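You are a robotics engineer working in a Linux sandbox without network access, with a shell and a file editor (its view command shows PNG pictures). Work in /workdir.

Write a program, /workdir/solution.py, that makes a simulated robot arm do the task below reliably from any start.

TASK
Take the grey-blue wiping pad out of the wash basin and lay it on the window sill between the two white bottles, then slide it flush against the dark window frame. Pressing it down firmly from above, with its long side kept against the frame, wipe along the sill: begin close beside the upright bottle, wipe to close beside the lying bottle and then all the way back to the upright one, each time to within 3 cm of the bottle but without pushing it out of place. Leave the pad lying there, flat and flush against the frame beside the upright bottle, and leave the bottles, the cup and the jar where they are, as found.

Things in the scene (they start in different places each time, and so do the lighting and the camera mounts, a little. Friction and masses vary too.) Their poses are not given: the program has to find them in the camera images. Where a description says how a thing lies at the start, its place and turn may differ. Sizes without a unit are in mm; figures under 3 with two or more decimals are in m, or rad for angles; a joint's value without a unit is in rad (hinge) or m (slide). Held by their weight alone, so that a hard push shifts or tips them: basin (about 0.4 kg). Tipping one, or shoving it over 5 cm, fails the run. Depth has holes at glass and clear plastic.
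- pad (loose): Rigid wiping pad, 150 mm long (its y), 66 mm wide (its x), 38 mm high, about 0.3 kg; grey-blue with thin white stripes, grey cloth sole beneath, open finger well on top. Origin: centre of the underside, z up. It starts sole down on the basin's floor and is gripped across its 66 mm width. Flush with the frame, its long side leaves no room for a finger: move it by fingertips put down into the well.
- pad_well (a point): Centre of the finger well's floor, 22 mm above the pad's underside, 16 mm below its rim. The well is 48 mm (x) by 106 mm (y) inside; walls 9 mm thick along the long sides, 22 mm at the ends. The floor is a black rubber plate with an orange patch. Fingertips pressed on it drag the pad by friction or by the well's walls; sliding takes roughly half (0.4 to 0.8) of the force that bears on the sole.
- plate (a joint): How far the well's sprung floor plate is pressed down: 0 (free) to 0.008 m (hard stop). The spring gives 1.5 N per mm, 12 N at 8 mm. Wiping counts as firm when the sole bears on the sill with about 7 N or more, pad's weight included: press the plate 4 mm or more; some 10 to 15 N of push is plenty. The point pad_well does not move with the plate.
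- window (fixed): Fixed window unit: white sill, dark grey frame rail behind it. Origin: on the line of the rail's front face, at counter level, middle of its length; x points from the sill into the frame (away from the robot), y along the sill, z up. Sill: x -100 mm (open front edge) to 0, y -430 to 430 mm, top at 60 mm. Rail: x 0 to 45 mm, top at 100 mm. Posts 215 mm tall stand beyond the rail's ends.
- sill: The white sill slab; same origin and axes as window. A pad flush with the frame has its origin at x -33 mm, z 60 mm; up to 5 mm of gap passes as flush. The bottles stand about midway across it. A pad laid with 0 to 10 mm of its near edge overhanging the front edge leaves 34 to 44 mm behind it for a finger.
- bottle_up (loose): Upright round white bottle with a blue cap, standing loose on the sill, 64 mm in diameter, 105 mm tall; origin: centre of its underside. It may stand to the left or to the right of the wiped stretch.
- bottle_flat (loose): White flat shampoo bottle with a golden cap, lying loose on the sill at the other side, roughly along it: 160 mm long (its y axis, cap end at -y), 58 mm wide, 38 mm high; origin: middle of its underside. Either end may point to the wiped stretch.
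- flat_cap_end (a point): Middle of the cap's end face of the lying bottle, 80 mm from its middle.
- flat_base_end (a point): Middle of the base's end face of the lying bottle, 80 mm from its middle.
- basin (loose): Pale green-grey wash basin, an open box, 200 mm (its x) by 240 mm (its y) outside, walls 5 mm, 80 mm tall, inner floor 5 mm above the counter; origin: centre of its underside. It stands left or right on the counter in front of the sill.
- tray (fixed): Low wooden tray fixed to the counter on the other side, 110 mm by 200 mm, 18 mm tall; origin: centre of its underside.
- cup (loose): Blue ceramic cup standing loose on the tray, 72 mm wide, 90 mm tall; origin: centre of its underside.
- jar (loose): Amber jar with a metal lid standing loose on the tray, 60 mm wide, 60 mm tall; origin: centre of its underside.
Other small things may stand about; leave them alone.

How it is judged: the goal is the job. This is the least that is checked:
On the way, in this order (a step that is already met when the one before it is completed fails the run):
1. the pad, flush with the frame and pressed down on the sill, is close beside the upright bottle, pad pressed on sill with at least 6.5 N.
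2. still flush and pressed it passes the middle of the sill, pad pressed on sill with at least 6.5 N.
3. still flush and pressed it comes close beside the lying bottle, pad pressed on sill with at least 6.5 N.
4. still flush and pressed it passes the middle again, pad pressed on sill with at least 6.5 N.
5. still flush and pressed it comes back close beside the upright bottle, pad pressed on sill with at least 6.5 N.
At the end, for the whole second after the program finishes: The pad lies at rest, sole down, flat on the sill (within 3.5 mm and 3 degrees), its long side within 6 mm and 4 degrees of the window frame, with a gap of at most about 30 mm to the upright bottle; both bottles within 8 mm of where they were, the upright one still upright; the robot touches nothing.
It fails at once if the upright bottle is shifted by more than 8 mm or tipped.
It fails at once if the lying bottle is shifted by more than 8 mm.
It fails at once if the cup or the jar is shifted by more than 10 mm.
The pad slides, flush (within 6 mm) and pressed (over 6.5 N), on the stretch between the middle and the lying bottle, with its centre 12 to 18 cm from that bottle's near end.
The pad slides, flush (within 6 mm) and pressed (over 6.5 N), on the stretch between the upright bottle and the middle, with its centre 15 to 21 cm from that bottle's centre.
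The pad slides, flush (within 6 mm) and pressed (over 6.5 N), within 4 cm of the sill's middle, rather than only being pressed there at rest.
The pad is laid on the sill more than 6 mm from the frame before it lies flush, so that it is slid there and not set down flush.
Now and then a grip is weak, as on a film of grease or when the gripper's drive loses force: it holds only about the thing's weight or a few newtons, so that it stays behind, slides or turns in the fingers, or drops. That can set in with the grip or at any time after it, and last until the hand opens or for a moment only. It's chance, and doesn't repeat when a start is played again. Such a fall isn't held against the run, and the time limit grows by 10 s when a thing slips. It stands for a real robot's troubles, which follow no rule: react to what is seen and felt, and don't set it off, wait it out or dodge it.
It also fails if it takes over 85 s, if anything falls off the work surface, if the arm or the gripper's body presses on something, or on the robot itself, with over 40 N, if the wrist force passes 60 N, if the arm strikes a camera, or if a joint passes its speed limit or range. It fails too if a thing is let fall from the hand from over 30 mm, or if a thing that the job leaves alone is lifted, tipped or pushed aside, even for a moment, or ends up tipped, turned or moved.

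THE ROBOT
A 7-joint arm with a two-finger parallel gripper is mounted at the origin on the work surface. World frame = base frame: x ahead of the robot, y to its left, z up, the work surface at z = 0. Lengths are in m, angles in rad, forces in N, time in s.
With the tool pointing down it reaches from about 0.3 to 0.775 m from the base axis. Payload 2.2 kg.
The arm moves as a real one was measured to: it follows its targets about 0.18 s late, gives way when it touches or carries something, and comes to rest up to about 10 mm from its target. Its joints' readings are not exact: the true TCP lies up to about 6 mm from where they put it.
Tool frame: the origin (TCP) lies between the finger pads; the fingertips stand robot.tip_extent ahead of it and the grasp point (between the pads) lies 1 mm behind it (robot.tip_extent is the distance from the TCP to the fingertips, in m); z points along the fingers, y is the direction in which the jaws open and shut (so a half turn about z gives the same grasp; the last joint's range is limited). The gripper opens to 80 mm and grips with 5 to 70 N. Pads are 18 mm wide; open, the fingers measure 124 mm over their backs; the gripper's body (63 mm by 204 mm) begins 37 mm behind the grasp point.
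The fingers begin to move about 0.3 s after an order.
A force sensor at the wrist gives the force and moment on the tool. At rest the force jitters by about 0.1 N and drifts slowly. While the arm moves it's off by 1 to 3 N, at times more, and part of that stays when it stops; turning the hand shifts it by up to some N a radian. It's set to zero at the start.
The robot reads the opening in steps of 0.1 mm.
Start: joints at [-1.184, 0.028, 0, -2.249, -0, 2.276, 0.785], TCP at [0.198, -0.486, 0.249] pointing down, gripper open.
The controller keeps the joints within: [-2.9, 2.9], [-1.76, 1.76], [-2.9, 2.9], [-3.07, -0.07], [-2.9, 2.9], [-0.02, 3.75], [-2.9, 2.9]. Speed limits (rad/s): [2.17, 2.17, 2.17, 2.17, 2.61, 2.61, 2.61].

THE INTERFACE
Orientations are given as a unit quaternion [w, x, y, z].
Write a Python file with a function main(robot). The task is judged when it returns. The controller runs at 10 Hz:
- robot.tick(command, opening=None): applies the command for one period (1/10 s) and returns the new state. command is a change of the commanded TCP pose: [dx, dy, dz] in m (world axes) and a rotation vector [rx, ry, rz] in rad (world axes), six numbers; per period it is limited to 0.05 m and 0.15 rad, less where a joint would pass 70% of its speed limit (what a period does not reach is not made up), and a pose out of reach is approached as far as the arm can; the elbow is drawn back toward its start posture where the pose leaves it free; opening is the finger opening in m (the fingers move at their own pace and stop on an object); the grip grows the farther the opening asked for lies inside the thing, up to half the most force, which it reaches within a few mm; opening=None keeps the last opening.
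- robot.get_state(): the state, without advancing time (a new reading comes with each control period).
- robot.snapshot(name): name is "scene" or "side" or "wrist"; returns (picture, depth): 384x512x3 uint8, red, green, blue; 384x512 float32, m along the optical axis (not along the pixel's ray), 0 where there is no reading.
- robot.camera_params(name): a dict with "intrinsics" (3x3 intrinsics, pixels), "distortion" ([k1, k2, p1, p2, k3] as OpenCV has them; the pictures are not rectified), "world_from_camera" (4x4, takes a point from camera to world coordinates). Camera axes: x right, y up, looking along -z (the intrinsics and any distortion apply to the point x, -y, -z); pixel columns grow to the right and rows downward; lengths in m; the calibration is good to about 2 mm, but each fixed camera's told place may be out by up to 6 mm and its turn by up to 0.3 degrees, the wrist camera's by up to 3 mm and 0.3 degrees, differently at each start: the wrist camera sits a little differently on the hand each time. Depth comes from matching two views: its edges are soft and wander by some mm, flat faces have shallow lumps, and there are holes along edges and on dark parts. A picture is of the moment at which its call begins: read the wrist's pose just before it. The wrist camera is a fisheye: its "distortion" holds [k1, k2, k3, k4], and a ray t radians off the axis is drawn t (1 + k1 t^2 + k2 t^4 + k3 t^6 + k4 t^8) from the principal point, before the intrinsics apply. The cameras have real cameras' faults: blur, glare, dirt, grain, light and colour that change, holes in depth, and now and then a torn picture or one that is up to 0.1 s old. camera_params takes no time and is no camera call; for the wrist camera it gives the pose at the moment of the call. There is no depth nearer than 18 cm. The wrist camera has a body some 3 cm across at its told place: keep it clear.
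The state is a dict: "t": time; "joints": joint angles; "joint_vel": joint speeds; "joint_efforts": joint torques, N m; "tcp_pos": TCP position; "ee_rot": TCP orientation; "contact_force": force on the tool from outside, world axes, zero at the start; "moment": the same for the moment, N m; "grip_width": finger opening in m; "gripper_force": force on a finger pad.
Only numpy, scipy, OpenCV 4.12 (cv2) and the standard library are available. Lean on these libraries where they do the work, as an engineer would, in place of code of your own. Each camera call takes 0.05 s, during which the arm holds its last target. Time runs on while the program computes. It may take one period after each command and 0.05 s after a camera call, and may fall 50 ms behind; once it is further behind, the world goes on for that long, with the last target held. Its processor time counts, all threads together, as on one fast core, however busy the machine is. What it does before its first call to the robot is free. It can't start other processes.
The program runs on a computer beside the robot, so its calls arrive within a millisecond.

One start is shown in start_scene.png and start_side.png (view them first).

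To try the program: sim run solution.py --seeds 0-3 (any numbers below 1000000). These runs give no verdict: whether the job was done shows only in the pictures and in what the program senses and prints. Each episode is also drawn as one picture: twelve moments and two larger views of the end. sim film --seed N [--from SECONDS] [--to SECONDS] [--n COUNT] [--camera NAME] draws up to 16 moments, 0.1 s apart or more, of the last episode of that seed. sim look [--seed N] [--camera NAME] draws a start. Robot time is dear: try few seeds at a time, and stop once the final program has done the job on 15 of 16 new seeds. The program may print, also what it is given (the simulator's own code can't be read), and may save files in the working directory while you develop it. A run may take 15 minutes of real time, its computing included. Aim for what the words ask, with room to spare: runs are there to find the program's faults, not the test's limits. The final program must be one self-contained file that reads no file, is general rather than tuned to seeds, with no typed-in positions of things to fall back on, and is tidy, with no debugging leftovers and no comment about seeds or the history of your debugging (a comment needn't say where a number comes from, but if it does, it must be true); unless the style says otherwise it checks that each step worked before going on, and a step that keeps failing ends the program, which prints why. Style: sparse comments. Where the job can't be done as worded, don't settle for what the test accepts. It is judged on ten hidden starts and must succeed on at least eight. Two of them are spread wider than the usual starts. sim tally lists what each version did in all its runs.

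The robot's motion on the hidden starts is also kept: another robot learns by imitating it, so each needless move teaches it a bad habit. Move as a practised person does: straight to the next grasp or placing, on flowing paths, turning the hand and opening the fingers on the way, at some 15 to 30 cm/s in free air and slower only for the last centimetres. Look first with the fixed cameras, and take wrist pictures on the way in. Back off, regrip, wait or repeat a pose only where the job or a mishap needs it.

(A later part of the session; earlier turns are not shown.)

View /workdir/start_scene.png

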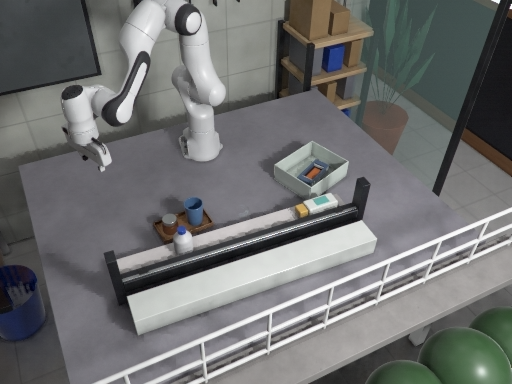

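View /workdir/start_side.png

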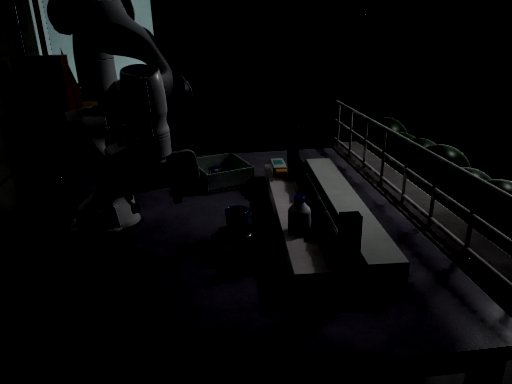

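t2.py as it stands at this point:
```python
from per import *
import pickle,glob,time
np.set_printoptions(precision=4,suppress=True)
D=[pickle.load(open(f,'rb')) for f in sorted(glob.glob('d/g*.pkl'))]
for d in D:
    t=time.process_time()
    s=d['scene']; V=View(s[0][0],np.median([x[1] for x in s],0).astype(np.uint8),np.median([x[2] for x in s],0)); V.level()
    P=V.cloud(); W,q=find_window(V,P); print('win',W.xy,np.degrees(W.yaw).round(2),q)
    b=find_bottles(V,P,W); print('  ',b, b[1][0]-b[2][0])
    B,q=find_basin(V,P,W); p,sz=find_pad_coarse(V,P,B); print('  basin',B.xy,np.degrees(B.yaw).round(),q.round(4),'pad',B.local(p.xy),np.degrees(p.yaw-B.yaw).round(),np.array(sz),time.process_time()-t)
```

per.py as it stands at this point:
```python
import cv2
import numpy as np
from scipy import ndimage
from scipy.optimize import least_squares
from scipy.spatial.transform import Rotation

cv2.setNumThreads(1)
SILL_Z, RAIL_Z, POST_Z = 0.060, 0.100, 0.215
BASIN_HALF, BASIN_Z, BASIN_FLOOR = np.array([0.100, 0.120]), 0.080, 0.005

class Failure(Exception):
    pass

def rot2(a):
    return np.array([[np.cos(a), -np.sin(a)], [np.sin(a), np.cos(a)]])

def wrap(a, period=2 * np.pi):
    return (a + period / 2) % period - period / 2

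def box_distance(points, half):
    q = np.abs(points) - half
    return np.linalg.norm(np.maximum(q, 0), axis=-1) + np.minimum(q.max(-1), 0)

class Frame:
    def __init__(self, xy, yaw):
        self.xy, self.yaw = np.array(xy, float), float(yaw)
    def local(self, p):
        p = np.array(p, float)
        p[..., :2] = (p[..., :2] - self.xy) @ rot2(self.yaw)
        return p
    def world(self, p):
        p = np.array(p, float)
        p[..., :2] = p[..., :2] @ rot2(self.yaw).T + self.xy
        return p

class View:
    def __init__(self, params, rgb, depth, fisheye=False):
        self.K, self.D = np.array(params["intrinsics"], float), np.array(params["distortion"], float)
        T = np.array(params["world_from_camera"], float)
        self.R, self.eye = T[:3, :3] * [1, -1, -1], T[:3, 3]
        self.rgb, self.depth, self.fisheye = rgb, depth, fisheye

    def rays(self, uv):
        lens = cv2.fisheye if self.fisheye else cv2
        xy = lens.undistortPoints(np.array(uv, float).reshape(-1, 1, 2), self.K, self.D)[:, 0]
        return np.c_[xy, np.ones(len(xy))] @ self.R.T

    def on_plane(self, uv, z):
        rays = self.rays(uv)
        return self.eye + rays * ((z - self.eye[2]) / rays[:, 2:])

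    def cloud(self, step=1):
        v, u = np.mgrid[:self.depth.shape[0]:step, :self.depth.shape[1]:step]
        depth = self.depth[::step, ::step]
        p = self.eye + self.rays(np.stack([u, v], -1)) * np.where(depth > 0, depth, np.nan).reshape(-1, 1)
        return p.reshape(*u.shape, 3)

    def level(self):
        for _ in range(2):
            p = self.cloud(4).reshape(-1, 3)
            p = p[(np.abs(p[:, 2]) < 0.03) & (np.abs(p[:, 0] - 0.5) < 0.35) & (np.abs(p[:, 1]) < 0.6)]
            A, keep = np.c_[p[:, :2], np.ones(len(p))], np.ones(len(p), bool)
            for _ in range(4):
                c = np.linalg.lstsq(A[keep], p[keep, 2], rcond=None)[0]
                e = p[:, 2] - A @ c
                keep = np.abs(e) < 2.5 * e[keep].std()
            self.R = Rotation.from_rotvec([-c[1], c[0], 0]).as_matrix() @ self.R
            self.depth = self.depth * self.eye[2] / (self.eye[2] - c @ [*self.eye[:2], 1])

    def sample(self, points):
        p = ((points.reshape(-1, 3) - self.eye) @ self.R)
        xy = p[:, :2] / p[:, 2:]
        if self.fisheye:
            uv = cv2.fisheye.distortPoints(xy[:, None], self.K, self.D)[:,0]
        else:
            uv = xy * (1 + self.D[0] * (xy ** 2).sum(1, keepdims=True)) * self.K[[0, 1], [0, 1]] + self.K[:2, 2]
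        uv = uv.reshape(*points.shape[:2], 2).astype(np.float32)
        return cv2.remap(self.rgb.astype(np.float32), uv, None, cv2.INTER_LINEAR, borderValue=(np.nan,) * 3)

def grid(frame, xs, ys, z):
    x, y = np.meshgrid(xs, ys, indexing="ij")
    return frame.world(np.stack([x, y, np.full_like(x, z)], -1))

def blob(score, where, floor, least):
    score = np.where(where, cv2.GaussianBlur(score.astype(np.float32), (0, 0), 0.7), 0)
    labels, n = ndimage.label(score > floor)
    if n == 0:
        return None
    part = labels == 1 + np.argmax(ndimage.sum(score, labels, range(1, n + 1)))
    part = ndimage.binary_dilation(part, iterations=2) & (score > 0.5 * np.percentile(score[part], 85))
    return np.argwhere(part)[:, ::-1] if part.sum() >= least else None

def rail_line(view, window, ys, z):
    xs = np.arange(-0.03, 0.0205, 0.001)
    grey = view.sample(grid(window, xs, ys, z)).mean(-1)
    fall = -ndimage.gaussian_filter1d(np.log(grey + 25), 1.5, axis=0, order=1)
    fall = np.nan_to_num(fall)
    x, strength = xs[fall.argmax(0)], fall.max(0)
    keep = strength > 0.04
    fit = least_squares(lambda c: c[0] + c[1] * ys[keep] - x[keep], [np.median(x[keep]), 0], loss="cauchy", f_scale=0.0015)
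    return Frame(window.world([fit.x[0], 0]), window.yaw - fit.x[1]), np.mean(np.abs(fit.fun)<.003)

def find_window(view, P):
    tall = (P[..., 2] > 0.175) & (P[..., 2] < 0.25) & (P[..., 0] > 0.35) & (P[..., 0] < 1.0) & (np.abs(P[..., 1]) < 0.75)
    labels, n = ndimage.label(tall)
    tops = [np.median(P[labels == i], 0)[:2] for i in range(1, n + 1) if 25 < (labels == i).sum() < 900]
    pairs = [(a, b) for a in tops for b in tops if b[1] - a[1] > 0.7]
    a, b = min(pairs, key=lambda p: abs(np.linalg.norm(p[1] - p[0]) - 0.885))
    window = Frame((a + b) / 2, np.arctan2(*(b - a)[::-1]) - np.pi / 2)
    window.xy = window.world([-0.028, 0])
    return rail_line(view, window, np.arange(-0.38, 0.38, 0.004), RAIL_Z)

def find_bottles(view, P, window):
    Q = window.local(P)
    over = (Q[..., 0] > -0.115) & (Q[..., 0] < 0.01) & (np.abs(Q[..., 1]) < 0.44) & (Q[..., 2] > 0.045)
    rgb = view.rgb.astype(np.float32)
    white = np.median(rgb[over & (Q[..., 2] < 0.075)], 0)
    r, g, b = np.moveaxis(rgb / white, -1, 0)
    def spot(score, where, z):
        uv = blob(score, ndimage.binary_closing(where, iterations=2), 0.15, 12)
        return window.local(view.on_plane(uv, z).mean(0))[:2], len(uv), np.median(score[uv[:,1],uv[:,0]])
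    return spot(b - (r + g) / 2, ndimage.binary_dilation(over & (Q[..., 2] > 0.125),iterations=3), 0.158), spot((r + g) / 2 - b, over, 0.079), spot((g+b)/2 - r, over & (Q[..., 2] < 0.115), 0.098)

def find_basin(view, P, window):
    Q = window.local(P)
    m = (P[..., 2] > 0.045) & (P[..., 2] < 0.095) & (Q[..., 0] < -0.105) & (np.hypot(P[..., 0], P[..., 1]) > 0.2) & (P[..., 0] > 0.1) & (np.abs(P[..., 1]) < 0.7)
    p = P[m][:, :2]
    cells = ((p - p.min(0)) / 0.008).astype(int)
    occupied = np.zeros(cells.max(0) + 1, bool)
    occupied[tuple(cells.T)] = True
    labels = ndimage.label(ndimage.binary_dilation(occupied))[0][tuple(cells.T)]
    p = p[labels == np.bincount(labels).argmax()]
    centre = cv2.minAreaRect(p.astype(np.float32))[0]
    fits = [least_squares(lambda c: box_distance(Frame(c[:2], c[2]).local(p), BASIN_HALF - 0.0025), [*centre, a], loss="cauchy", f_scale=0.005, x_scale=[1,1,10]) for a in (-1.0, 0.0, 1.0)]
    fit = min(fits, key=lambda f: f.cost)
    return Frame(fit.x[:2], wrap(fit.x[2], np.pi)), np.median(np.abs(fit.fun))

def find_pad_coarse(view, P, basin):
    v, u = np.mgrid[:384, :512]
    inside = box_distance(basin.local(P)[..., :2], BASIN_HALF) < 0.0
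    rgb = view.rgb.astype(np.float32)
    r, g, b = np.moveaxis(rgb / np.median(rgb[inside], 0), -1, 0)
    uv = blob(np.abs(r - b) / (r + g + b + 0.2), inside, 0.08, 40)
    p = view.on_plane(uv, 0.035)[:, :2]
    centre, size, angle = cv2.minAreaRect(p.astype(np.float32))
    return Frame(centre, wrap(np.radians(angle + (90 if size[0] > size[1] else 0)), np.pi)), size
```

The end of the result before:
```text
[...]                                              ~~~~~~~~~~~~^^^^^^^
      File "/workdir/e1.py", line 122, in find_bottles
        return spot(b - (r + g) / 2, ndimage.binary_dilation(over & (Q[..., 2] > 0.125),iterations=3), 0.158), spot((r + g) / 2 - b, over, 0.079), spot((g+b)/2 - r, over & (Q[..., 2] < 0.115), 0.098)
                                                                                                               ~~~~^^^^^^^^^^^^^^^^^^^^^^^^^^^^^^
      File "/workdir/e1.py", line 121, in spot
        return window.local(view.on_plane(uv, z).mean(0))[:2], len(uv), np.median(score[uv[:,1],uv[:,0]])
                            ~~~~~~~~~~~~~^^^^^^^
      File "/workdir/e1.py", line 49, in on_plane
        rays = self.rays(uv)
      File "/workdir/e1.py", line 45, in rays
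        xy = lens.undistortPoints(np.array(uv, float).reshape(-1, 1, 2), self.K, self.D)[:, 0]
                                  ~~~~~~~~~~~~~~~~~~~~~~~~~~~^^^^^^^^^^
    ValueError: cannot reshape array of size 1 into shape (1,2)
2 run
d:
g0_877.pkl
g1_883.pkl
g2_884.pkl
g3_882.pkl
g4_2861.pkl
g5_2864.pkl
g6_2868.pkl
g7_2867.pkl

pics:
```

```bash
cd /workdir; sed -i "s|^    s=a.pics; |    pickle.dump(a.pics,open('d/dbg.pkl','wb')); s=a.pics; |" e1.py; sim run e1.py --seeds 0 | head -5; cat > t3.py <<'E'
from per import *
import pickle
s=pickle.load(open('d/dbg.pkl','rb'))
V=View(s[0][3],np.median([x[4] for x in s],0).astype(np.uint8),np.median([x[5] for x in s],0)); V.level()
P=V.cloud(); W,q=find_window(V,P); print(W.xy,W.yaw,q)
cv2.imwrite('a.png',np.hstack([x[4][...,::-1] for x in s]))
print(find_bottles(V,P,W))
E
python3 t3.py
```

View /workdir/a.png

```text
seed 0: stopped at 0.15 s: the program stopped with an error, or used up its computing time (0.15 s)
  peaks (forces smoothed over 0.04 s; joint_speed as a share of its limit): {'wrist_N': 0.08, 'joint_speed': 0.0}
  printed:
    Traceback (most recent call last):
      File "/workdir/e1.py", line 166, in main
[ 0.93982653 -0.00493439] -0.00324520920872033 0.9574468085106383
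Traceback (most recent call last):
  File "/workdir/t3.py", line 7, in <module>
    print(find_bottles(V,P,W))
          ~~~~~~~~~~~~^^^^^^^
  File "/workdir/per.py", line 122, in find_bottles
    return spot(b - (r + g) / 2, ndimage.binary_dilation(over & (Q[..., 2] > 0.125),iterations=3), 0.158), spot((r + g) / 2 - b, over, 0.079), spot((g+b)/2 - r, over & (Q[..., 2] < 0.115), 0.098)
           ~~~~^^^^^^^^^^^^^^^^^^^^^^^^^^^^^^^^^^^^^^^^^^^^^^^^^^^^^^^^^^^^^^^^^^^^^^^^^^^^^^^^^^^^^^^^^^
  File "/workdir/per.py", line 121, in spot
    return window.local(view.on_plane(uv, z).mean(0))[:2], len(uv), np.median(score[uv[:,1],uv[:,0]])
                        ~~~~~~~~~~~~~^^^^^^^
  File "/workdir/per.py", line 49, in on_plane
    rays = self.rays(uv)
  File "/workdir/per.py", line 45, in rays
    xy = lens.undistortPoints(np.array(uv, float).reshape(-1, 1, 2), self.K, self.D)[:, 0]
                              ~~~~~~~~~~~~~~~~~~~~~~~~~~~^^^^^^^^^^
ValueError: cannot reshape array of size 1 into shape (1,2)
```

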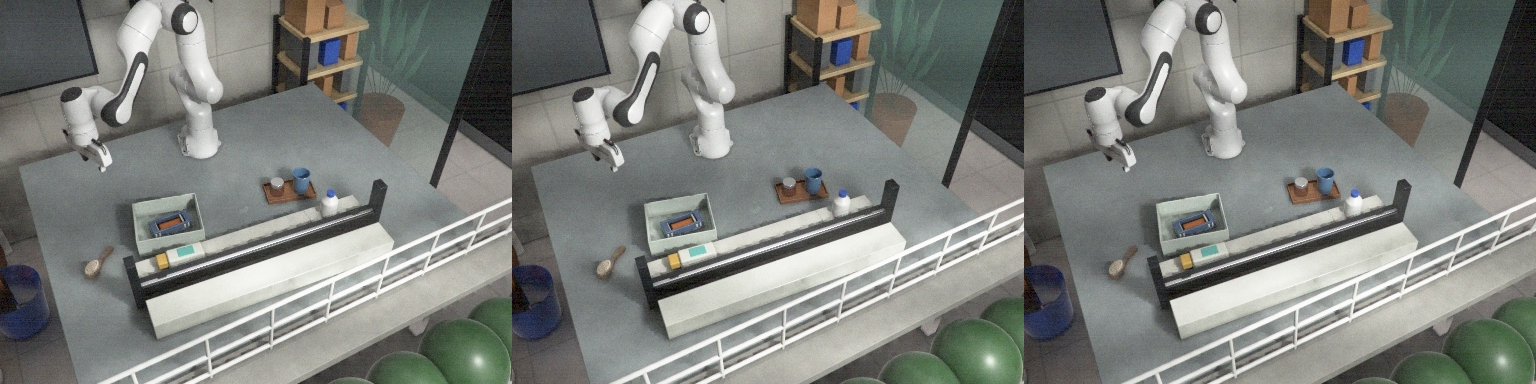

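```bash
cd /workdir; python3 - <<'E'
s=open('per.py').read()
a=s.index("    pairs = [");b=s.index("    return rail_line(view, window")
s=s[:a]+'''    points = P[::2, ::2].reshape(-1, 3)
    points = points[(points[:, 2] > 0.045) & (points[:, 2] < 0.115)]

    def between(a, b):
        frame = Frame((a + b) / 2, np.arctan2(*(b - a)[::-1]) - np.pi / 2)
        return Frame(frame.world([-0.028, 0]), frame.yaw)

    def support(frame):
        x, y, z = frame.local(points).T
        return np.sum((np.abs(y) < 0.43) & (x > -0.1) & (x < 0.045) & (np.abs(z - np.where(x < 0, SILL_Z, RAIL_Z)) < 0.01))

    frames = [between(a, b) for a in tops for b in tops if b[1] > a[1] and abs(np.linalg.norm(b - a) - 0.885) < 0.04]
    window = max(frames, key=support)
'''+s[b:]
open('per.py','w').write(s)
e=open('e1.py').read(); open('e1.py','w').write(s+e[e.index('import pickle'):])
E
python3 t2.py | grep win; python3 t3.py; sim run e1.py --seeds 0,5; ls d pics
```

```text
win [ 0.6717 -0.0606] -4.63 0.7819148936170213
win [0.6554 0.0186] -3.88 0.6284153005464481
win [ 0.661  -0.0173] 4.19 0.8804347826086957
win [ 0.6539 -0.081 ] 0.93 0.7837837837837838
win [ 0.6437 -0.0393] -3.73 0.8526315789473684
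win [ 0.677  -0.0428] -1.21 0.7210526315789474
win [0.6784 0.0074] -2.7 0.8042328042328042
win [ 0.632  -0.0624] -0.88 0.9947089947089947
[ 0.670488   -0.05961177] -0.0804338812054137 0.776595744680851
((array([-0.05479268,  0.3005825 ]), 54, np.float32(0.40045562)), (array([-0.0571544 , -0.33811422]), 135, np.float32(0.40563953)), (array([-0.05150912, -0.25602673]), 127, np.float32(0.31460768)))
seed 0: ran (21.31 s, 0.11 s of it while the program computed)
  peaks (forces smoothed over 0.04 s; joint_speed as a share of its limit): {'wrist_N': 1.17, 'joint_speed': 0.42}
seed 5: ran (21.34 s, 0.14 s of it while the program computed)
  peaks (forces smoothed over 0.04 s; joint_speed as a share of its limit): {'wrist_N': 1.19, 'joint_speed': 0.57}
seed 0 drawn, picture: /workdir/pics/film_13_0.png
seed 5 drawn, picture: /workdir/pics/film_13_5.png
2 run
d:
dbg.pkl
e-0.297.pkl
e0.324.pkl
g0_877.pkl
g1_883.pkl
g2_884.pkl
g3_882.pkl
g4_2861.pkl
g5_2864.pkl
g6_2868.pkl
g7_2867.pkl

pics:
film_13_0.png
film_13_5.png
```

```bash
cd /workdir; cat > t4.py <<'E'
from per import *
import pickle,glob
np.set_printoptions(precision=1,suppress=True,linewidth=200)
ims=[]
for f in sorted(glob.glob('d/e*.pkl')):
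    d=pickle.load(open(f,'rb'))
    ims+=[p[4][...,::-1] for p in d['pics'] if p[0]=='wrist']
    for i,(tag,cmd,yaw,s) in enumerate(d['log']):
        R=Rotation.from_quat(np.roll(s['ee_rot'],-1)); e=(R*(Rotation.from_euler('z',yaw)*Rotation.from_euler('x',np.pi)).inv()).as_rotvec()
        if (i%3==0 or tag in('close','open') and i%2==0) and ('-' in f or tag in ('go','b0','b1','mid')): print(tag,round(s['t'],2),cmd*1e3,(s['tcp_pos']-cmd)*1e3,np.degrees(e),s['contact_force'],round(s['grip_width']*1e3,1),round(s['gripper_force'],1),np.round(s['joints'][[0,2,4,6]]*100))
cv2.imwrite('a.png',np.vstack([np.hstack(ims[i:i+4]) for i in range(0,16,4)]))
E
python3 t4.py
```

View /workdir/a.png

View /workdir/pics/film_13_0.png

```text
go 0.36 [ 199.  -485.6  249.9] [-0.9 -0.9  0.2] [-0.1 -0.   0.1] [-0.  -0.2 -0. ] 80.5 0.0 [-118.    0.   -0.   79.]
go 0.66 [ 211.4 -473.5  246.6] [ -9.9 -11.5   3.3] [-0.1 -0.   1.5] [-0.6 -0.1  0.3] 80.5 0.0 [-118.    1.    0.   79.]
go 0.96 [ 235.2 -450.2  240.5] [-14.4 -19.6   3. ] [0.7 0.3 2.6] [-0.8 -0.7 -0.2] 80.5 0.0 [-116.    3.    0.   86.]
go 1.26 [ 266.4 -419.8  232.5] [-16.2 -23.9   2.9] [1.  0.5 3.3] [-0.1 -0.2  0.1] 80.5 0.0 [-112.    6.   -0.   99.]
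go 1.56 [ 300.8 -386.1  223.5] [-17.1 -24.8   3.5] [0.9 0.6 3.6] [-0.   0.3  0.3] 80.5 0.0 [-107.   10.   -0.  114.]
go 1.86 [ 334.7 -353.1  214.8] [-16.3 -23.    3.4] [0.8 0.7 3.6] [ 2.1 -1.1 -0.3] 80.5 0.0 [-101.   14.   -0.  130.]
go 2.16 [ 363.8 -324.6  207.3] [-14.6 -18.1   5.2] [0.6 0.6 3.2] [ 1.2 -0.3 -0.6] 80.5 0.0 [-95.  17.   0. 145.]
go 2.46 [ 384.2 -304.7  202. ] [-11.5 -11.    7.5] [0.4 0.5 2.5] [ 1.9 -0.4 -0.4] 80.5 0.0 [-89.  19.   0. 158.]
go 2.76 [ 391.9 -297.1  200. ] [-5.  -2.5  5.4] [0.5 0.4 1.4] [ 2.8 -0.  -0.7] 80.5 0.0 [-85.  19.   0. 166.]
go 3.06 [ 391.9 -297.1  200. ] [-1.6  1.6  4. ] [0.5 0.4 0.9] [ 2.5 -0.7 -0.1] 80.5 0.0 [-84.  19.  -0. 168.]
go 3.36 [ 391.9 -297.1  200. ] [-2.   1.   3.9] [0.5 0.4 0.8] [ 2.3 -0.9 -0.1] 80.5 0.0 [-82.  17.  -0. 168.]
d1 3.71 [ 391.9 -297.1  197. ] [-2.   1.1  6.9] [0.5 0.4 0.8] [ 2.2 -0.9 -0.1] 80.5 0.0 [-80.  15.   0. 168.]
d1 4.01 [ 391.9 -297.1  165. ] [-0.8  0.7 28.1] [0.5 0.2 0.7] [ 2.2 -0.2  0.6] 80.5 0.0 [-79.  14.  -0. 168.]
d1 4.31 [ 391.9 -297.1  133. ] [-0.7  1.7 22.2] [ 1.  -0.   0.5] [ 2.3 -0.7 -0.6] 80.5 0.0 [-78.  13.  -0. 168.]
d1 4.61 [ 391.9 -297.1  130. ] [-0.6  1.8  1.6] [1.2 0.1 0.4] [ 2.2 -0.7 -0.5] 80.5 0.0 [-76.  11.  -1. 169.]
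d1 4.91 [ 391.9 -297.1  130. ] [-0.3  1.8  1.1] [1.1 0.1 0.5] [ 2.3 -0.9  0. ] 80.5 0.0 [-75.  10.  -1. 169.]
d2 5.26 [ 391.9 -297.1  121.4] [-0.3  1.5  9.7] [1.  0.1 0.5] [ 2.2 -1.1  0.3] 80.5 0.0 [-74.   9.  -1. 169.]
d2 5.56 [ 391.9 -297.1   92.4] [ 0.2  1.3 24.9] [ 0.9 -0.1  0.4] [ 2.4 -0.7  1.2] 80.5 0.0 [-73.   8.  -1. 169.]
d2 5.86 [ 391.9 -297.1   75. ] [-1.6  2.7 11.5] [1.1 0.  0.4] [ 2.5 -1.2 -0.3] 80.5 0.0 [-72.   7.  -1. 169.]
d2 6.16 [ 391.9 -297.1   75. ] [-2.5  3.5  1.5] [1.1 0.1 0.4] [ 2.3 -0.6  0. ] 80.5 0.0 [-72.   6.  -1. 169.]
d2 6.46 [ 391.9 -297.1   75. ] [-2.4  3.4  1.5] [1.1 0.1 0.4] [ 2.4 -0.7 -0.2] 80.5 0.0 [-71.   6.  -1. 169.]
close 6.71 [ 391.9 -297.1   75. ] [-2.4  3.3  1.5] [1.  0.1 0.4] [ 2.4 -0.6 -0.1] 80.5 0.0 [-71.   6.  -1. 169.]
close 6.81 [ 391.9 -297.1   75. ] [-2.5  3.3  1.5] [1.  0.1 0.4] [ 2.4 -0.7 -0.1] 80.5 0.0 [-71.   5.  -1. 169.]
close 6.91 [ 391.9 -297.1   75. ] [-2.5  3.2  1.5] [1.  0.2 0.4] [ 2.2 -0.5 -0. ] 74.3 0.0 [-70.   5.  -1. 169.]
close 7.11 [ 391.9 -297.1   75. ] [-2.5  3.2  1.5] [1.  0.2 0.5] [ 2.2 -0.5 -0.1] 54.9 0.0 [-70.   5.  -1. 169.]
close 7.31 [ 391.9 -297.1   75. ] [-2.5  3.1  1.5] [0.9 0.2 0.5] [ 2.4 -0.6 -0.2] 34.8 0.0 [-70.   5.  -1. 169.]
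close 7.41 [ 391.9 -297.1   75. ] [-2.6  3.1  1.4] [0.9 0.2 0.5] [ 2.2 -0.6 -0.1] 24.8 0.0 [-70.   5.  -1. 169.]
close 7.51 [ 391.9 -297.1   75. ] [-2.6  3.1  1.4] [0.9 0.2 0.5] [ 2.3 -0.5 -0.2] 14.8 0.0 [-70.   5.  -1. 169.]
close 7.71 [ 391.9 -297.1   75. ] [-2.6  3.1  1.4] [0.9 0.2 0.5] [ 2.4 -0.5 -0.2] 0.6 0.0 [-70.   4.  -1. 169.]
close 7.91 [ 391.9 -297.1   75. ] [-2.6  3.   1.4] [0.8 0.3 0.5] [ 2.5 -0.5 -0.2] 0.5 0.0 [-69.   4.  -1. 169.]
open 8.06 [ 391.9 -297.1   75. ] [-2.7  3.   1.4] [0.8 0.3 0.5] [ 2.6 -0.5 -0.2] 0.5 0.0 [-69.   4.  -1. 169.]
open 8.16 [ 391.9 -297.1   75. ] [-2.7  3.   1.4] [0.8 0.3 0.5] [ 2.5 -0.6 -0.1] 0.5 0.0 [-69.   4.  -1. 169.]
open 8.36 [ 391.9 -297.1   75. ] [-2.7  2.9  1.4] [0.8 0.3 0.5] [ 2.5 -0.8 -0.1] 6.7 0.0 [-69.   4.  -1. 169.]
open 8.56 [ 391.9 -297.1   75. ] [-2.7  2.9  1.4] [0.8 0.3 0.5] [ 2.5 -0.6  0. ] 26.1 0.0 [-69.   4.  -1. 169.]
open 8.66 [ 391.9 -297.1   75. ] [-2.7  2.9  1.4] [0.8 0.3 0.5] [ 2.4 -0.7 -0.2] 36.1 0.0 [-69.   4.  -1. 169.]
open 8.76 [ 391.9 -297.1   75. ] [-2.8  2.9  1.4] [0.8 0.3 0.5] [ 2.5 -0.6 -0. ] 46.1 0.0 [-69.   4.  -1. 169.]
open 8.96 [ 391.9 -297.1   75. ] [-2.8  2.9  1.4] [0.7 0.3 0.5] [ 2.5 -0.7  0. ] 66.1 0.0 [-69.   3.  -1. 169.]
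open 9.16 [ 391.9 -297.1   75. ] [-2.8  2.8  1.4] [0.7 0.4 0.6] [ 2.4 -0.7 -0. ] 79.5 0.0 [-68.   3.  -1. 169.]
open 9.26 [ 391.9 -297.1   75. ] [-2.8  2.8  1.4] [0.7 0.4 0.6] [ 2.3 -0.7  0. ] 79.9 0.0 [-68.   3.  -1. 169.]
open 9.36 [ 391.9 -297.1   75. ] [-2.8  2.8  1.4] [0.7 0.4 0.6] [ 2.4 -0.6 -0.1] 80.0 0.0 [-68.   3.  -1. 169.]
up 9.61 [ 391.9 -297.1   92.2] [ -2.8   2.8 -15.7] [0.7 0.4 0.6] [ 2.5 -0.8 -0.2] 80.0 0.0 [-68.   3.  -1. 169.]
up 9.91 [ 391.9 -297.1  157.5] [  0.4  -0.4 -52.7] [0.2 0.  0.6] [ 1.9  0.  -1.9] 80.0 0.0 [-68.   3.  -1. 169.]
up 10.21 [ 391.9 -297.1  222.8] [  1.9  -2.8 -42. ] [-0.3  0.   0.6] [ 1.2 -0.2  0. ] 80.0 0.0 [-68.   3.  -1. 169.]
b0 10.51 [ 393.1 -294.3  240.1] [-2.1 -3.6 -6. ] [-0.7 -0.   0.7] [ 2.2 -1.4  1.3] 80.0 0.0 [-68.   3.  -1. 169.]
b0 10.81 [ 408.9 -255.8  242.1] [-12.2 -30.7  -3.6] [-0.5  0.2  1.2] [ 1.1 -2.7 -0. ] 80.0 0.0 [-66.   3.  -1. 171.]
b0 11.11 [ 439.3 -182.   245.7] [-12.4 -52.4  -6.2] [-0.4  0.4  1.8] [ 2.3 -2.8 -0.9] 80.0 0.0 [-59.   9.  -0. 183.]
b0 11.41 [479.1 -85.3 250.6] [-16.2 -60.3  -6.5] [-0.4  0.2  2.2] [ 3.2 -2.9 -1.7] 80.0 0.0 [-49.  19.   1. 203.]
b0 11.71 [523.2  21.8 255.9] [-30.6 -61.8  -4. ] [-0.7 -0.5  2.3] [ 1.8 -1.8  0.3] 80.0 0.0 [-37.  29.   1. 226.]
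b0 12.01 [566.5 126.8 261.1] [-37.2 -58.4   1.8] [ 0.3 -1.1  1.9] [ 2.2 -1.8 -1. ] 80.0 0.0 [-23.  36.  -1. 251.]
b0 12.31 [603.7 217.3 265.6] [-35.8 -51.5   2.1] [ 0.7 -0.9  1.8] [ 3.2 -1.1 -0.1] 80.0 0.0 [ -8.  38.  -8. 273.]
b0 12.61 [629.8 280.7 268.8] [-27.7 -38.7   1.5] [ 1.  -0.5  1.4] [2.3 0.5 0.2] 80.0 0.0 [ 12.  29. -10. 285.]
b0 12.91 [639.7 304.6 270. ] [-14.2 -17.   -2.1] [ 0.2 -0.3  1.1] [ 3.1 -0.8 -0.6] 80.0 0.0 [ 35.  10.  -5. 288.]
b0 13.21 [639.7 304.6 270. ] [-6.5 -4.  -1.4] [-0.3 -0.4  1.1] [ 2.9 -1.2 -0.1] 80.0 0.0 [ 41.   4.  -3. 288.]
b0 13.51 [639.7 304.6 270. ] [-4.4 -5.8  0. ] [-0.3 -0.4  0.8] [ 2.4 -0.9 -0.1] 80.0 0.0 [ 41.   4.  -3. 288.]
b1 13.86 [639.4 301.7 270. ] [-4.3 -2.5 -0. ] [-0.4 -0.4  0.8] [ 2.5 -1.  -0.3] 80.0 0.0 [ 41.   3.  -3. 288.]
b1 14.16 [636.1 260.9 270. ] [ 3.5 27.9 -0.3] [-0.8 -0.6 -0.1] [2.7 0.5 0.2] 80.0 0.0 [ 41.   2.  -3. 288.]
b1 14.46 [629.8 182.8 270. ] [14.3 51.6 -3.2] [-1.5  0.2 -1.1] [ 3.  -0.6 -0.8] 80.0 0.0 [ 36.  -1.  -2. 282.]
b1 14.76 [621.6  80.5 270. ] [19.2 59.2 -1.2] [-1.7  0.5 -1.5] [ 2.7 -0.7  0.4] 80.0 0.0 [ 26.  -5.  -1. 268.]
b1 15.06 [612.5 -32.8 270. ] [16.7 60.3 -0.7] [-1.7  0.8 -1.6] [ 2.5 -0.8  0.7] 80.0 0.0 [ 14. -10.   0. 251.]
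b1 15.36 [ 603.5 -143.9  270. ] [10.9 56.2 -0.6] [-1.5  1.1 -1.7] [ 4.  -2.3 -1.3] 80.0 0.0 [  1. -16.   2. 232.]
b1 15.66 [ 595.8 -239.6  270. ] [-3.3 49.9  1. ] [-1.1  1.  -1.7] [ 4.5 -2.5 -0.9] 80.0 0.0 [-12. -20.   4. 213.]
b1 15.96 [ 590.4 -306.7  270. ] [-8.6 36.3  2.2] [-1.2  0.1 -1.6] [ 3.2 -1.3 -0.7] 80.0 0.0 [-24. -21.   6. 200.]
b1 16.26 [ 588.3 -332.   270. ] [-10.   11.6   0.3] [-1.3  0.3 -1.5] [ 3.  -2.5 -0.6] 80.0 0.0 [-32. -21.   7. 192.]
b1 16.56 [ 588.3 -332.   270. ] [-7.1  2.8 -0.3] [-1.1  0.3 -1.2] [ 2.9 -1.4 -0.4] 80.0 0.0 [-35. -19.   7. 190.]
b1 16.86 [ 588.3 -332.   270. ] [-4.9  5.   0. ] [-0.6  0.1 -1. ] [ 3.1 -1.3 -0.2] 80.0 0.0 [-36. -17.   7. 190.]
mid 17.21 [ 588.4 -330.   269.1] [-4.7  3.2  0.6] [-0.2 -0.2 -1. ] [ 3.  -1.5 -0.1] 80.0 0.0 [-38. -15.   7. 190.]
mid 17.51 [ 589.6 -303.1  257.5] [ -1.7 -15.5  10.5] [ 0.3 -0.2 -0.3] [ 3.  -1.7 -0.5] 80.0 0.0 [-39. -13.   7. 190.]
mid 17.81 [ 591.8 -253.7  236.2] [  3.6 -32.5  13.2] [1.3 0.2 0.5] [ 2.7 -2.3  0.5] 80.0 0.0 [-37.  -9.   6. 194.]
mid 18.11 [ 594.5 -193.   210. ] [  8.  -36.7  11.4] [1.4 0.5 0.7] [ 2.4 -1.3 -0.3] 80.0 0.0 [-32.  -5.   5. 203.]
mid 18.41 [ 597.2 -132.3  183.8] [  7.5 -33.4  11.5] [1.4 0.6 0.8] [ 2.3 -1.2  1. ] 80.0 0.0 [-25.  -2.   4. 213.]
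mid 18.71 [599.4 -82.9 162.5] [  4.7 -24.5   9.7] [1.3 0.7 0.8] [ 3.1 -0.6  0.1] 80.0 0.0 [-19.   1.   2. 223.]
mid 19.01 [600.6 -56.  150.9] [  1.1 -10.4   8. ] [1.1 0.7 0.7] [ 2.5 -1.4 -0.6] 80.0 0.0 [-14.   2.   1. 230.]
mid 19.31 [600.7 -54.  150. ] [0.2 1.1 3.5] [1.1 0.7 0.5] [ 2.6 -1.  -0.4] 80.0 0.0 [-12.   3.   1. 233.]
mid 19.61 [600.7 -54.  150. ] [0.3 1.1 3.4] [1.1 0.6 0.5] [ 2.9 -1.2 -0.3] 80.0 0.0 [-12.   3.   1. 233.]
mid 19.91 [600.7 -54.  150. ] [0.3 1.1 3.4] [1.1 0.6 0.5] [ 2.9 -1.1  0. ] 80.0 0.0 [-12.   3.   1. 233.]
go 0.39 [ 198.9 -482.7  249.9] [-0.7 -3.8  0.2] [-0.1 -0.  -0.6] [-0.1  0.   0.1] 80.5 0.0 [-118.    0.    0.   79.]
go 0.69 [ 208.8 -430.8  246.6] [ -4.3 -43.   -0.6] [ 0.5  0.3 -6.9] [ 0.3 -2.2  0.2] 80.5 0.0 [-118.    1.   -0.   77.]
go 0.99 [ 228.  -331.4  240.5] [ -2.8 -74.1   0.6] [  1.3   1.4 -11.4] [-3.   0.   1.8] 80.5 0.0 [-112.    6.    0.   67.]
go 1.29 [ 253.  -201.1  232.5] [  0.8 -88.1   4.2] [  1.    2.2 -14. ] [-0.8 -0.8  0.6] 80.5 0.0 [-97.  13.   4.  53.]
go 1.59 [280.8 -56.9 223.5] [  2.5 -87.5   5.6] [  0.1   1.9 -15.1] [-1.  -0.6 -0.1] 80.5 0.0 [-68.  24.  16.  43.]
go 1.89 [308.   84.6 214.8] [ -6.6 -81.    7.7] [ -0.9   0.8 -14.8] [-1.5 -2.8 -0. ] 80.5 0.0 [-33.  40.  31.  40.]
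go 2.19 [331.4 206.5 207.3] [-19.2 -78.1  11.8] [ -2.   -1.9 -13. ] [-1.7 -3.5 -0. ] 80.5 0.0 [-10.  57.  35.  38.]
go 2.49 [347.8 291.9 202. ] [-17.9 -56.4  11.1] [-1.3 -2.  -8.7] [-1.2 -5.1  0.1] 80.5 0.0 [-1. 67. 23. 38.]
go 2.79 [354.  324.1 200. ] [ -8.6 -22.6   5. ] [-0.5 -0.7 -2.2] [ 0.4 -4.   0.3] 80.5 0.0 [ 5. 68.  7. 38.]
go 3.09 [354.  324.1 200. ] [-3.1 -5.4  0.1] [0.1 0.2 0. ] [-0.4 -5.  -0.3] 80.5 0.0 [11. 63.  3. 39.]
go 3.39 [354.  324.1 200. ] [-2.8 -4.9  0.4] [0.2 0.2 0.1] [-0.5 -5.4 -0. ] 80.5 0.0 [17. 57.  3. 39.]
b0 10.54 [355.2 320.9 240.1] [ 2.   2.2 -6.3] [-0.6 -1.3 -1.2] [-0.4 -5.1  1.1] 80.0 0.0 [68.  6. -3. 45.]
b0 10.84 [371.4 276.4 242.1] [-6.5 33.7 -3.8] [-0.8 -0.9 -2.1] [-0.9 -3.7 -0.6] 80.0 0.0 [68.  3. -3. 41.]
b0 11.14 [402.4 191.  245.7] [-8.5 59.9 -6.6] [-0.7 -0.2 -3.5] [ 1.2 -2.9 -0.2] 80.0 0.0 [63. -6. -3. 24.]
b0 11.44 [443.   79.2 250.6] [-12.1  70.4  -5.2] [-0.1  0.  -4.8] [-0.7 -4.6 -0. ] 80.0 0.0 [ 52. -18.  -4.  -3.]
b0 11.74 [488.  -44.6 255.9] [-26.7  73.1  -5.3] [ 0.6 -0.5 -5.1] [-0.  -6.1 -2.3] 80.0 0.0 [ 38. -32.  -6. -36.]
b0 12.04 [ 532.1 -166.1  261.1] [-36.4  70.1   2.3] [-0.2 -1.5 -4.7] [ 0.1 -4.7 -0. ] 80.0 0.0 [ 25. -44.  -4. -71.]
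b0 12.34 [ 570.1 -270.7  265.6] [-35.9  62.    4.2] [-0.6 -1.4 -4.4] [-0.5 -4.7  1.3] 80.0 0.0 [   9.  -47.    8. -104.]
b0 12.64 [ 596.7 -344.   268.8] [-29.6  43.    4.3] [-1.2 -0.7 -3.5] [ 1.3 -7.3 -1. ] 80.0 0.0 [  -8.  -45.   16. -126.]
b0 12.94 [ 606.8 -371.7  270. ] [-16.8  16.1   1.5] [-1.3  0.1 -2.1] [ 1.  -6.7 -0.1] 80.0 0.0 [ -22.  -39.   18. -136.]
b0 13.24 [ 606.8 -371.7  270. ] [-6.   4.7 -1. ] [-0.6 -0.1 -1.5] [ 0.9 -5.6 -0.4] 80.0 0.0 [ -29.  -33.   18. -137.]
b0 13.54 [ 606.8 -371.7  270. ] [-2.3  6.4 -0.3] [ 0.1 -0.7 -1.2] [ 0.4 -5.7 -0.1] 80.0 0.0 [ -32.  -30.   18. -137.]
b1 13.89 [ 606.8 -369.4  270. ] [-2.1  3.2 -1.4] [ 0.3 -0.6 -0.6] [ 0.7 -5.8 -0.1] 80.0 0.0 [ -35.  -26.   16. -137.]
b1 14.19 [ 607.8 -338.1  270. ] [  1.3 -20.   -3. ] [ 0.4 -0.5  0.3] [ 0.4 -5.5  0.1] 80.0 0.0 [ -36.  -23.   14. -137.]
b1 14.49 [ 609.8 -278.2  270. ] [  7.8 -41.2  -2.2] [ 1.  -0.1  0.6] [ 0.7 -6.5 -0.1] 80.0 0.0 [ -34.  -18.   11. -131.]
b1 14.79 [ 612.3 -199.7  270. ] [ 11.6 -48.3  -0.8] [1.2 0.1 0.8] [ 1.1 -7.  -0.6] 80.0 0.0 [ -27.  -13.    8. -120.]
b1 15.09 [ 615.1 -112.7  270. ] [ 11.2 -48.6  -0.6] [1.3 0.3 0.9] [ 0.6 -4.2 -0.2] 80.0 0.0 [ -19.   -8.    5. -106.]
b1 15.39 [617.8 -27.4 270. ] [  8.5 -44.   -0.6] [1.3 0.5 1. ] [ 0.9 -5.8 -1.4] 80.0 0.0 [-10.  -2.   3. -91.]
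b1 15.69 [620.2  46.  270. ] [  5.3 -35.3  -0.5] [1.2 0.6 1. ] [ 1.8 -6.2 -1.3] 80.0 0.0 [ -1.   3.   2. -77.]
b1 15.99 [621.8  97.6 270. ] [ -0.5 -22.7  -0.2] [1.1 0.7 0.9] [ 0.6 -5.9 -0.4] 80.0 0.0 [  6.   6.   0. -65.]
b1 16.29 [622.4 117.  270. ] [-6.4 -5.9 -0. ] [0.9 0.7 0.8] [ 1.4 -5.2 -0.2] 80.0 0.0 [ 11.   7.  -0. -59.]
b1 16.59 [622.4 117.  270. ] [-7.3  0.2  0.2] [0.9 0.6 0.6] [ 1.2 -5.7 -0.1] 80.0 0.0 [ 12.   7.  -0. -58.]
b1 16.89 [622.4 117.  270. ] [-7.3  0.1  0.2] [0.9 0.6 0.6] [ 1.  -5.8  0.1] 80.0 0.0 [ 12.   7.  -0. -58.]
mid 17.24 [622.3 115.8 269.1] [-7.   0.5  1. ] [0.8 0.6 0.5] [ 1.  -5.6 -0. ] 80.0 0.0 [ 12.   7.  -0. -58.]
mid 17.54 [620.9 100.6 257.5] [-4.  10.8 11.3] [0.7 0.5 0.1] [ 0.6 -5.5  0.5] 80.0 0.0 [ 12.   6.  -0. -58.]
mid 17.84 [618.2  72.6 236.2] [ 2.  21.1 17.9] [ 0.3  0.5 -1.3] [ 0.6 -5.7 -0.8] 80.0 0.0 [ 12.   3.  -0. -58.]
mid 18.14 [614.9  38.2 210. ] [ 3.8 23.2 19. ] [-0.   0.5 -1.6] [ 0.8 -5.7  0.7] 80.0 0.0 [  9.   1.  -0. -62.]
mid 18.44 [611.6   3.7 183.8] [ 3.6 21.2 18.5] [-0.3  0.5 -1.5] [ 1.5 -5.9  0. ] 80.0 0.0 [  5.  -1.  -0. -68.]
mid 18.74 [608.9 -24.3 162.5] [ 2.7 16.4 15.1] [-0.6  0.5 -1.4] [ 1.1 -6.  -0.1] 80.0 0.0 [  1.  -2.  -0. -74.]
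mid 19.04 [607.5 -39.5 150.9] [1.7 8.4 8.9] [-0.7  0.5 -1.2] [ 0.5 -5.5 -0.4] 80.0 0.0 [ -2.  -3.  -0. -78.]
mid 19.34 [607.4 -40.7 150. ] [1.2 1.7 3.5] [-0.7  0.5 -1.2] [ 0.9 -5.7 -0.2] 80.0 0.0 [ -4.  -3.  -0. -79.]
mid 19.64 [607.4 -40.7 150. ] [1.3 1.6 3.5] [-0.7  0.5 -1.1] [ 1.1 -5.5  0.2] 80.0 0.0 [ -4.  -3.  -0. -79.]
mid 19.94 [607.4 -40.7 150. ] [1.4 1.6 3.5] [-0.7  0.5 -1.1] [ 1.2 -5.7  0.2] 80.0 0.0 [ -4.  -3.  -0. -79.]
```

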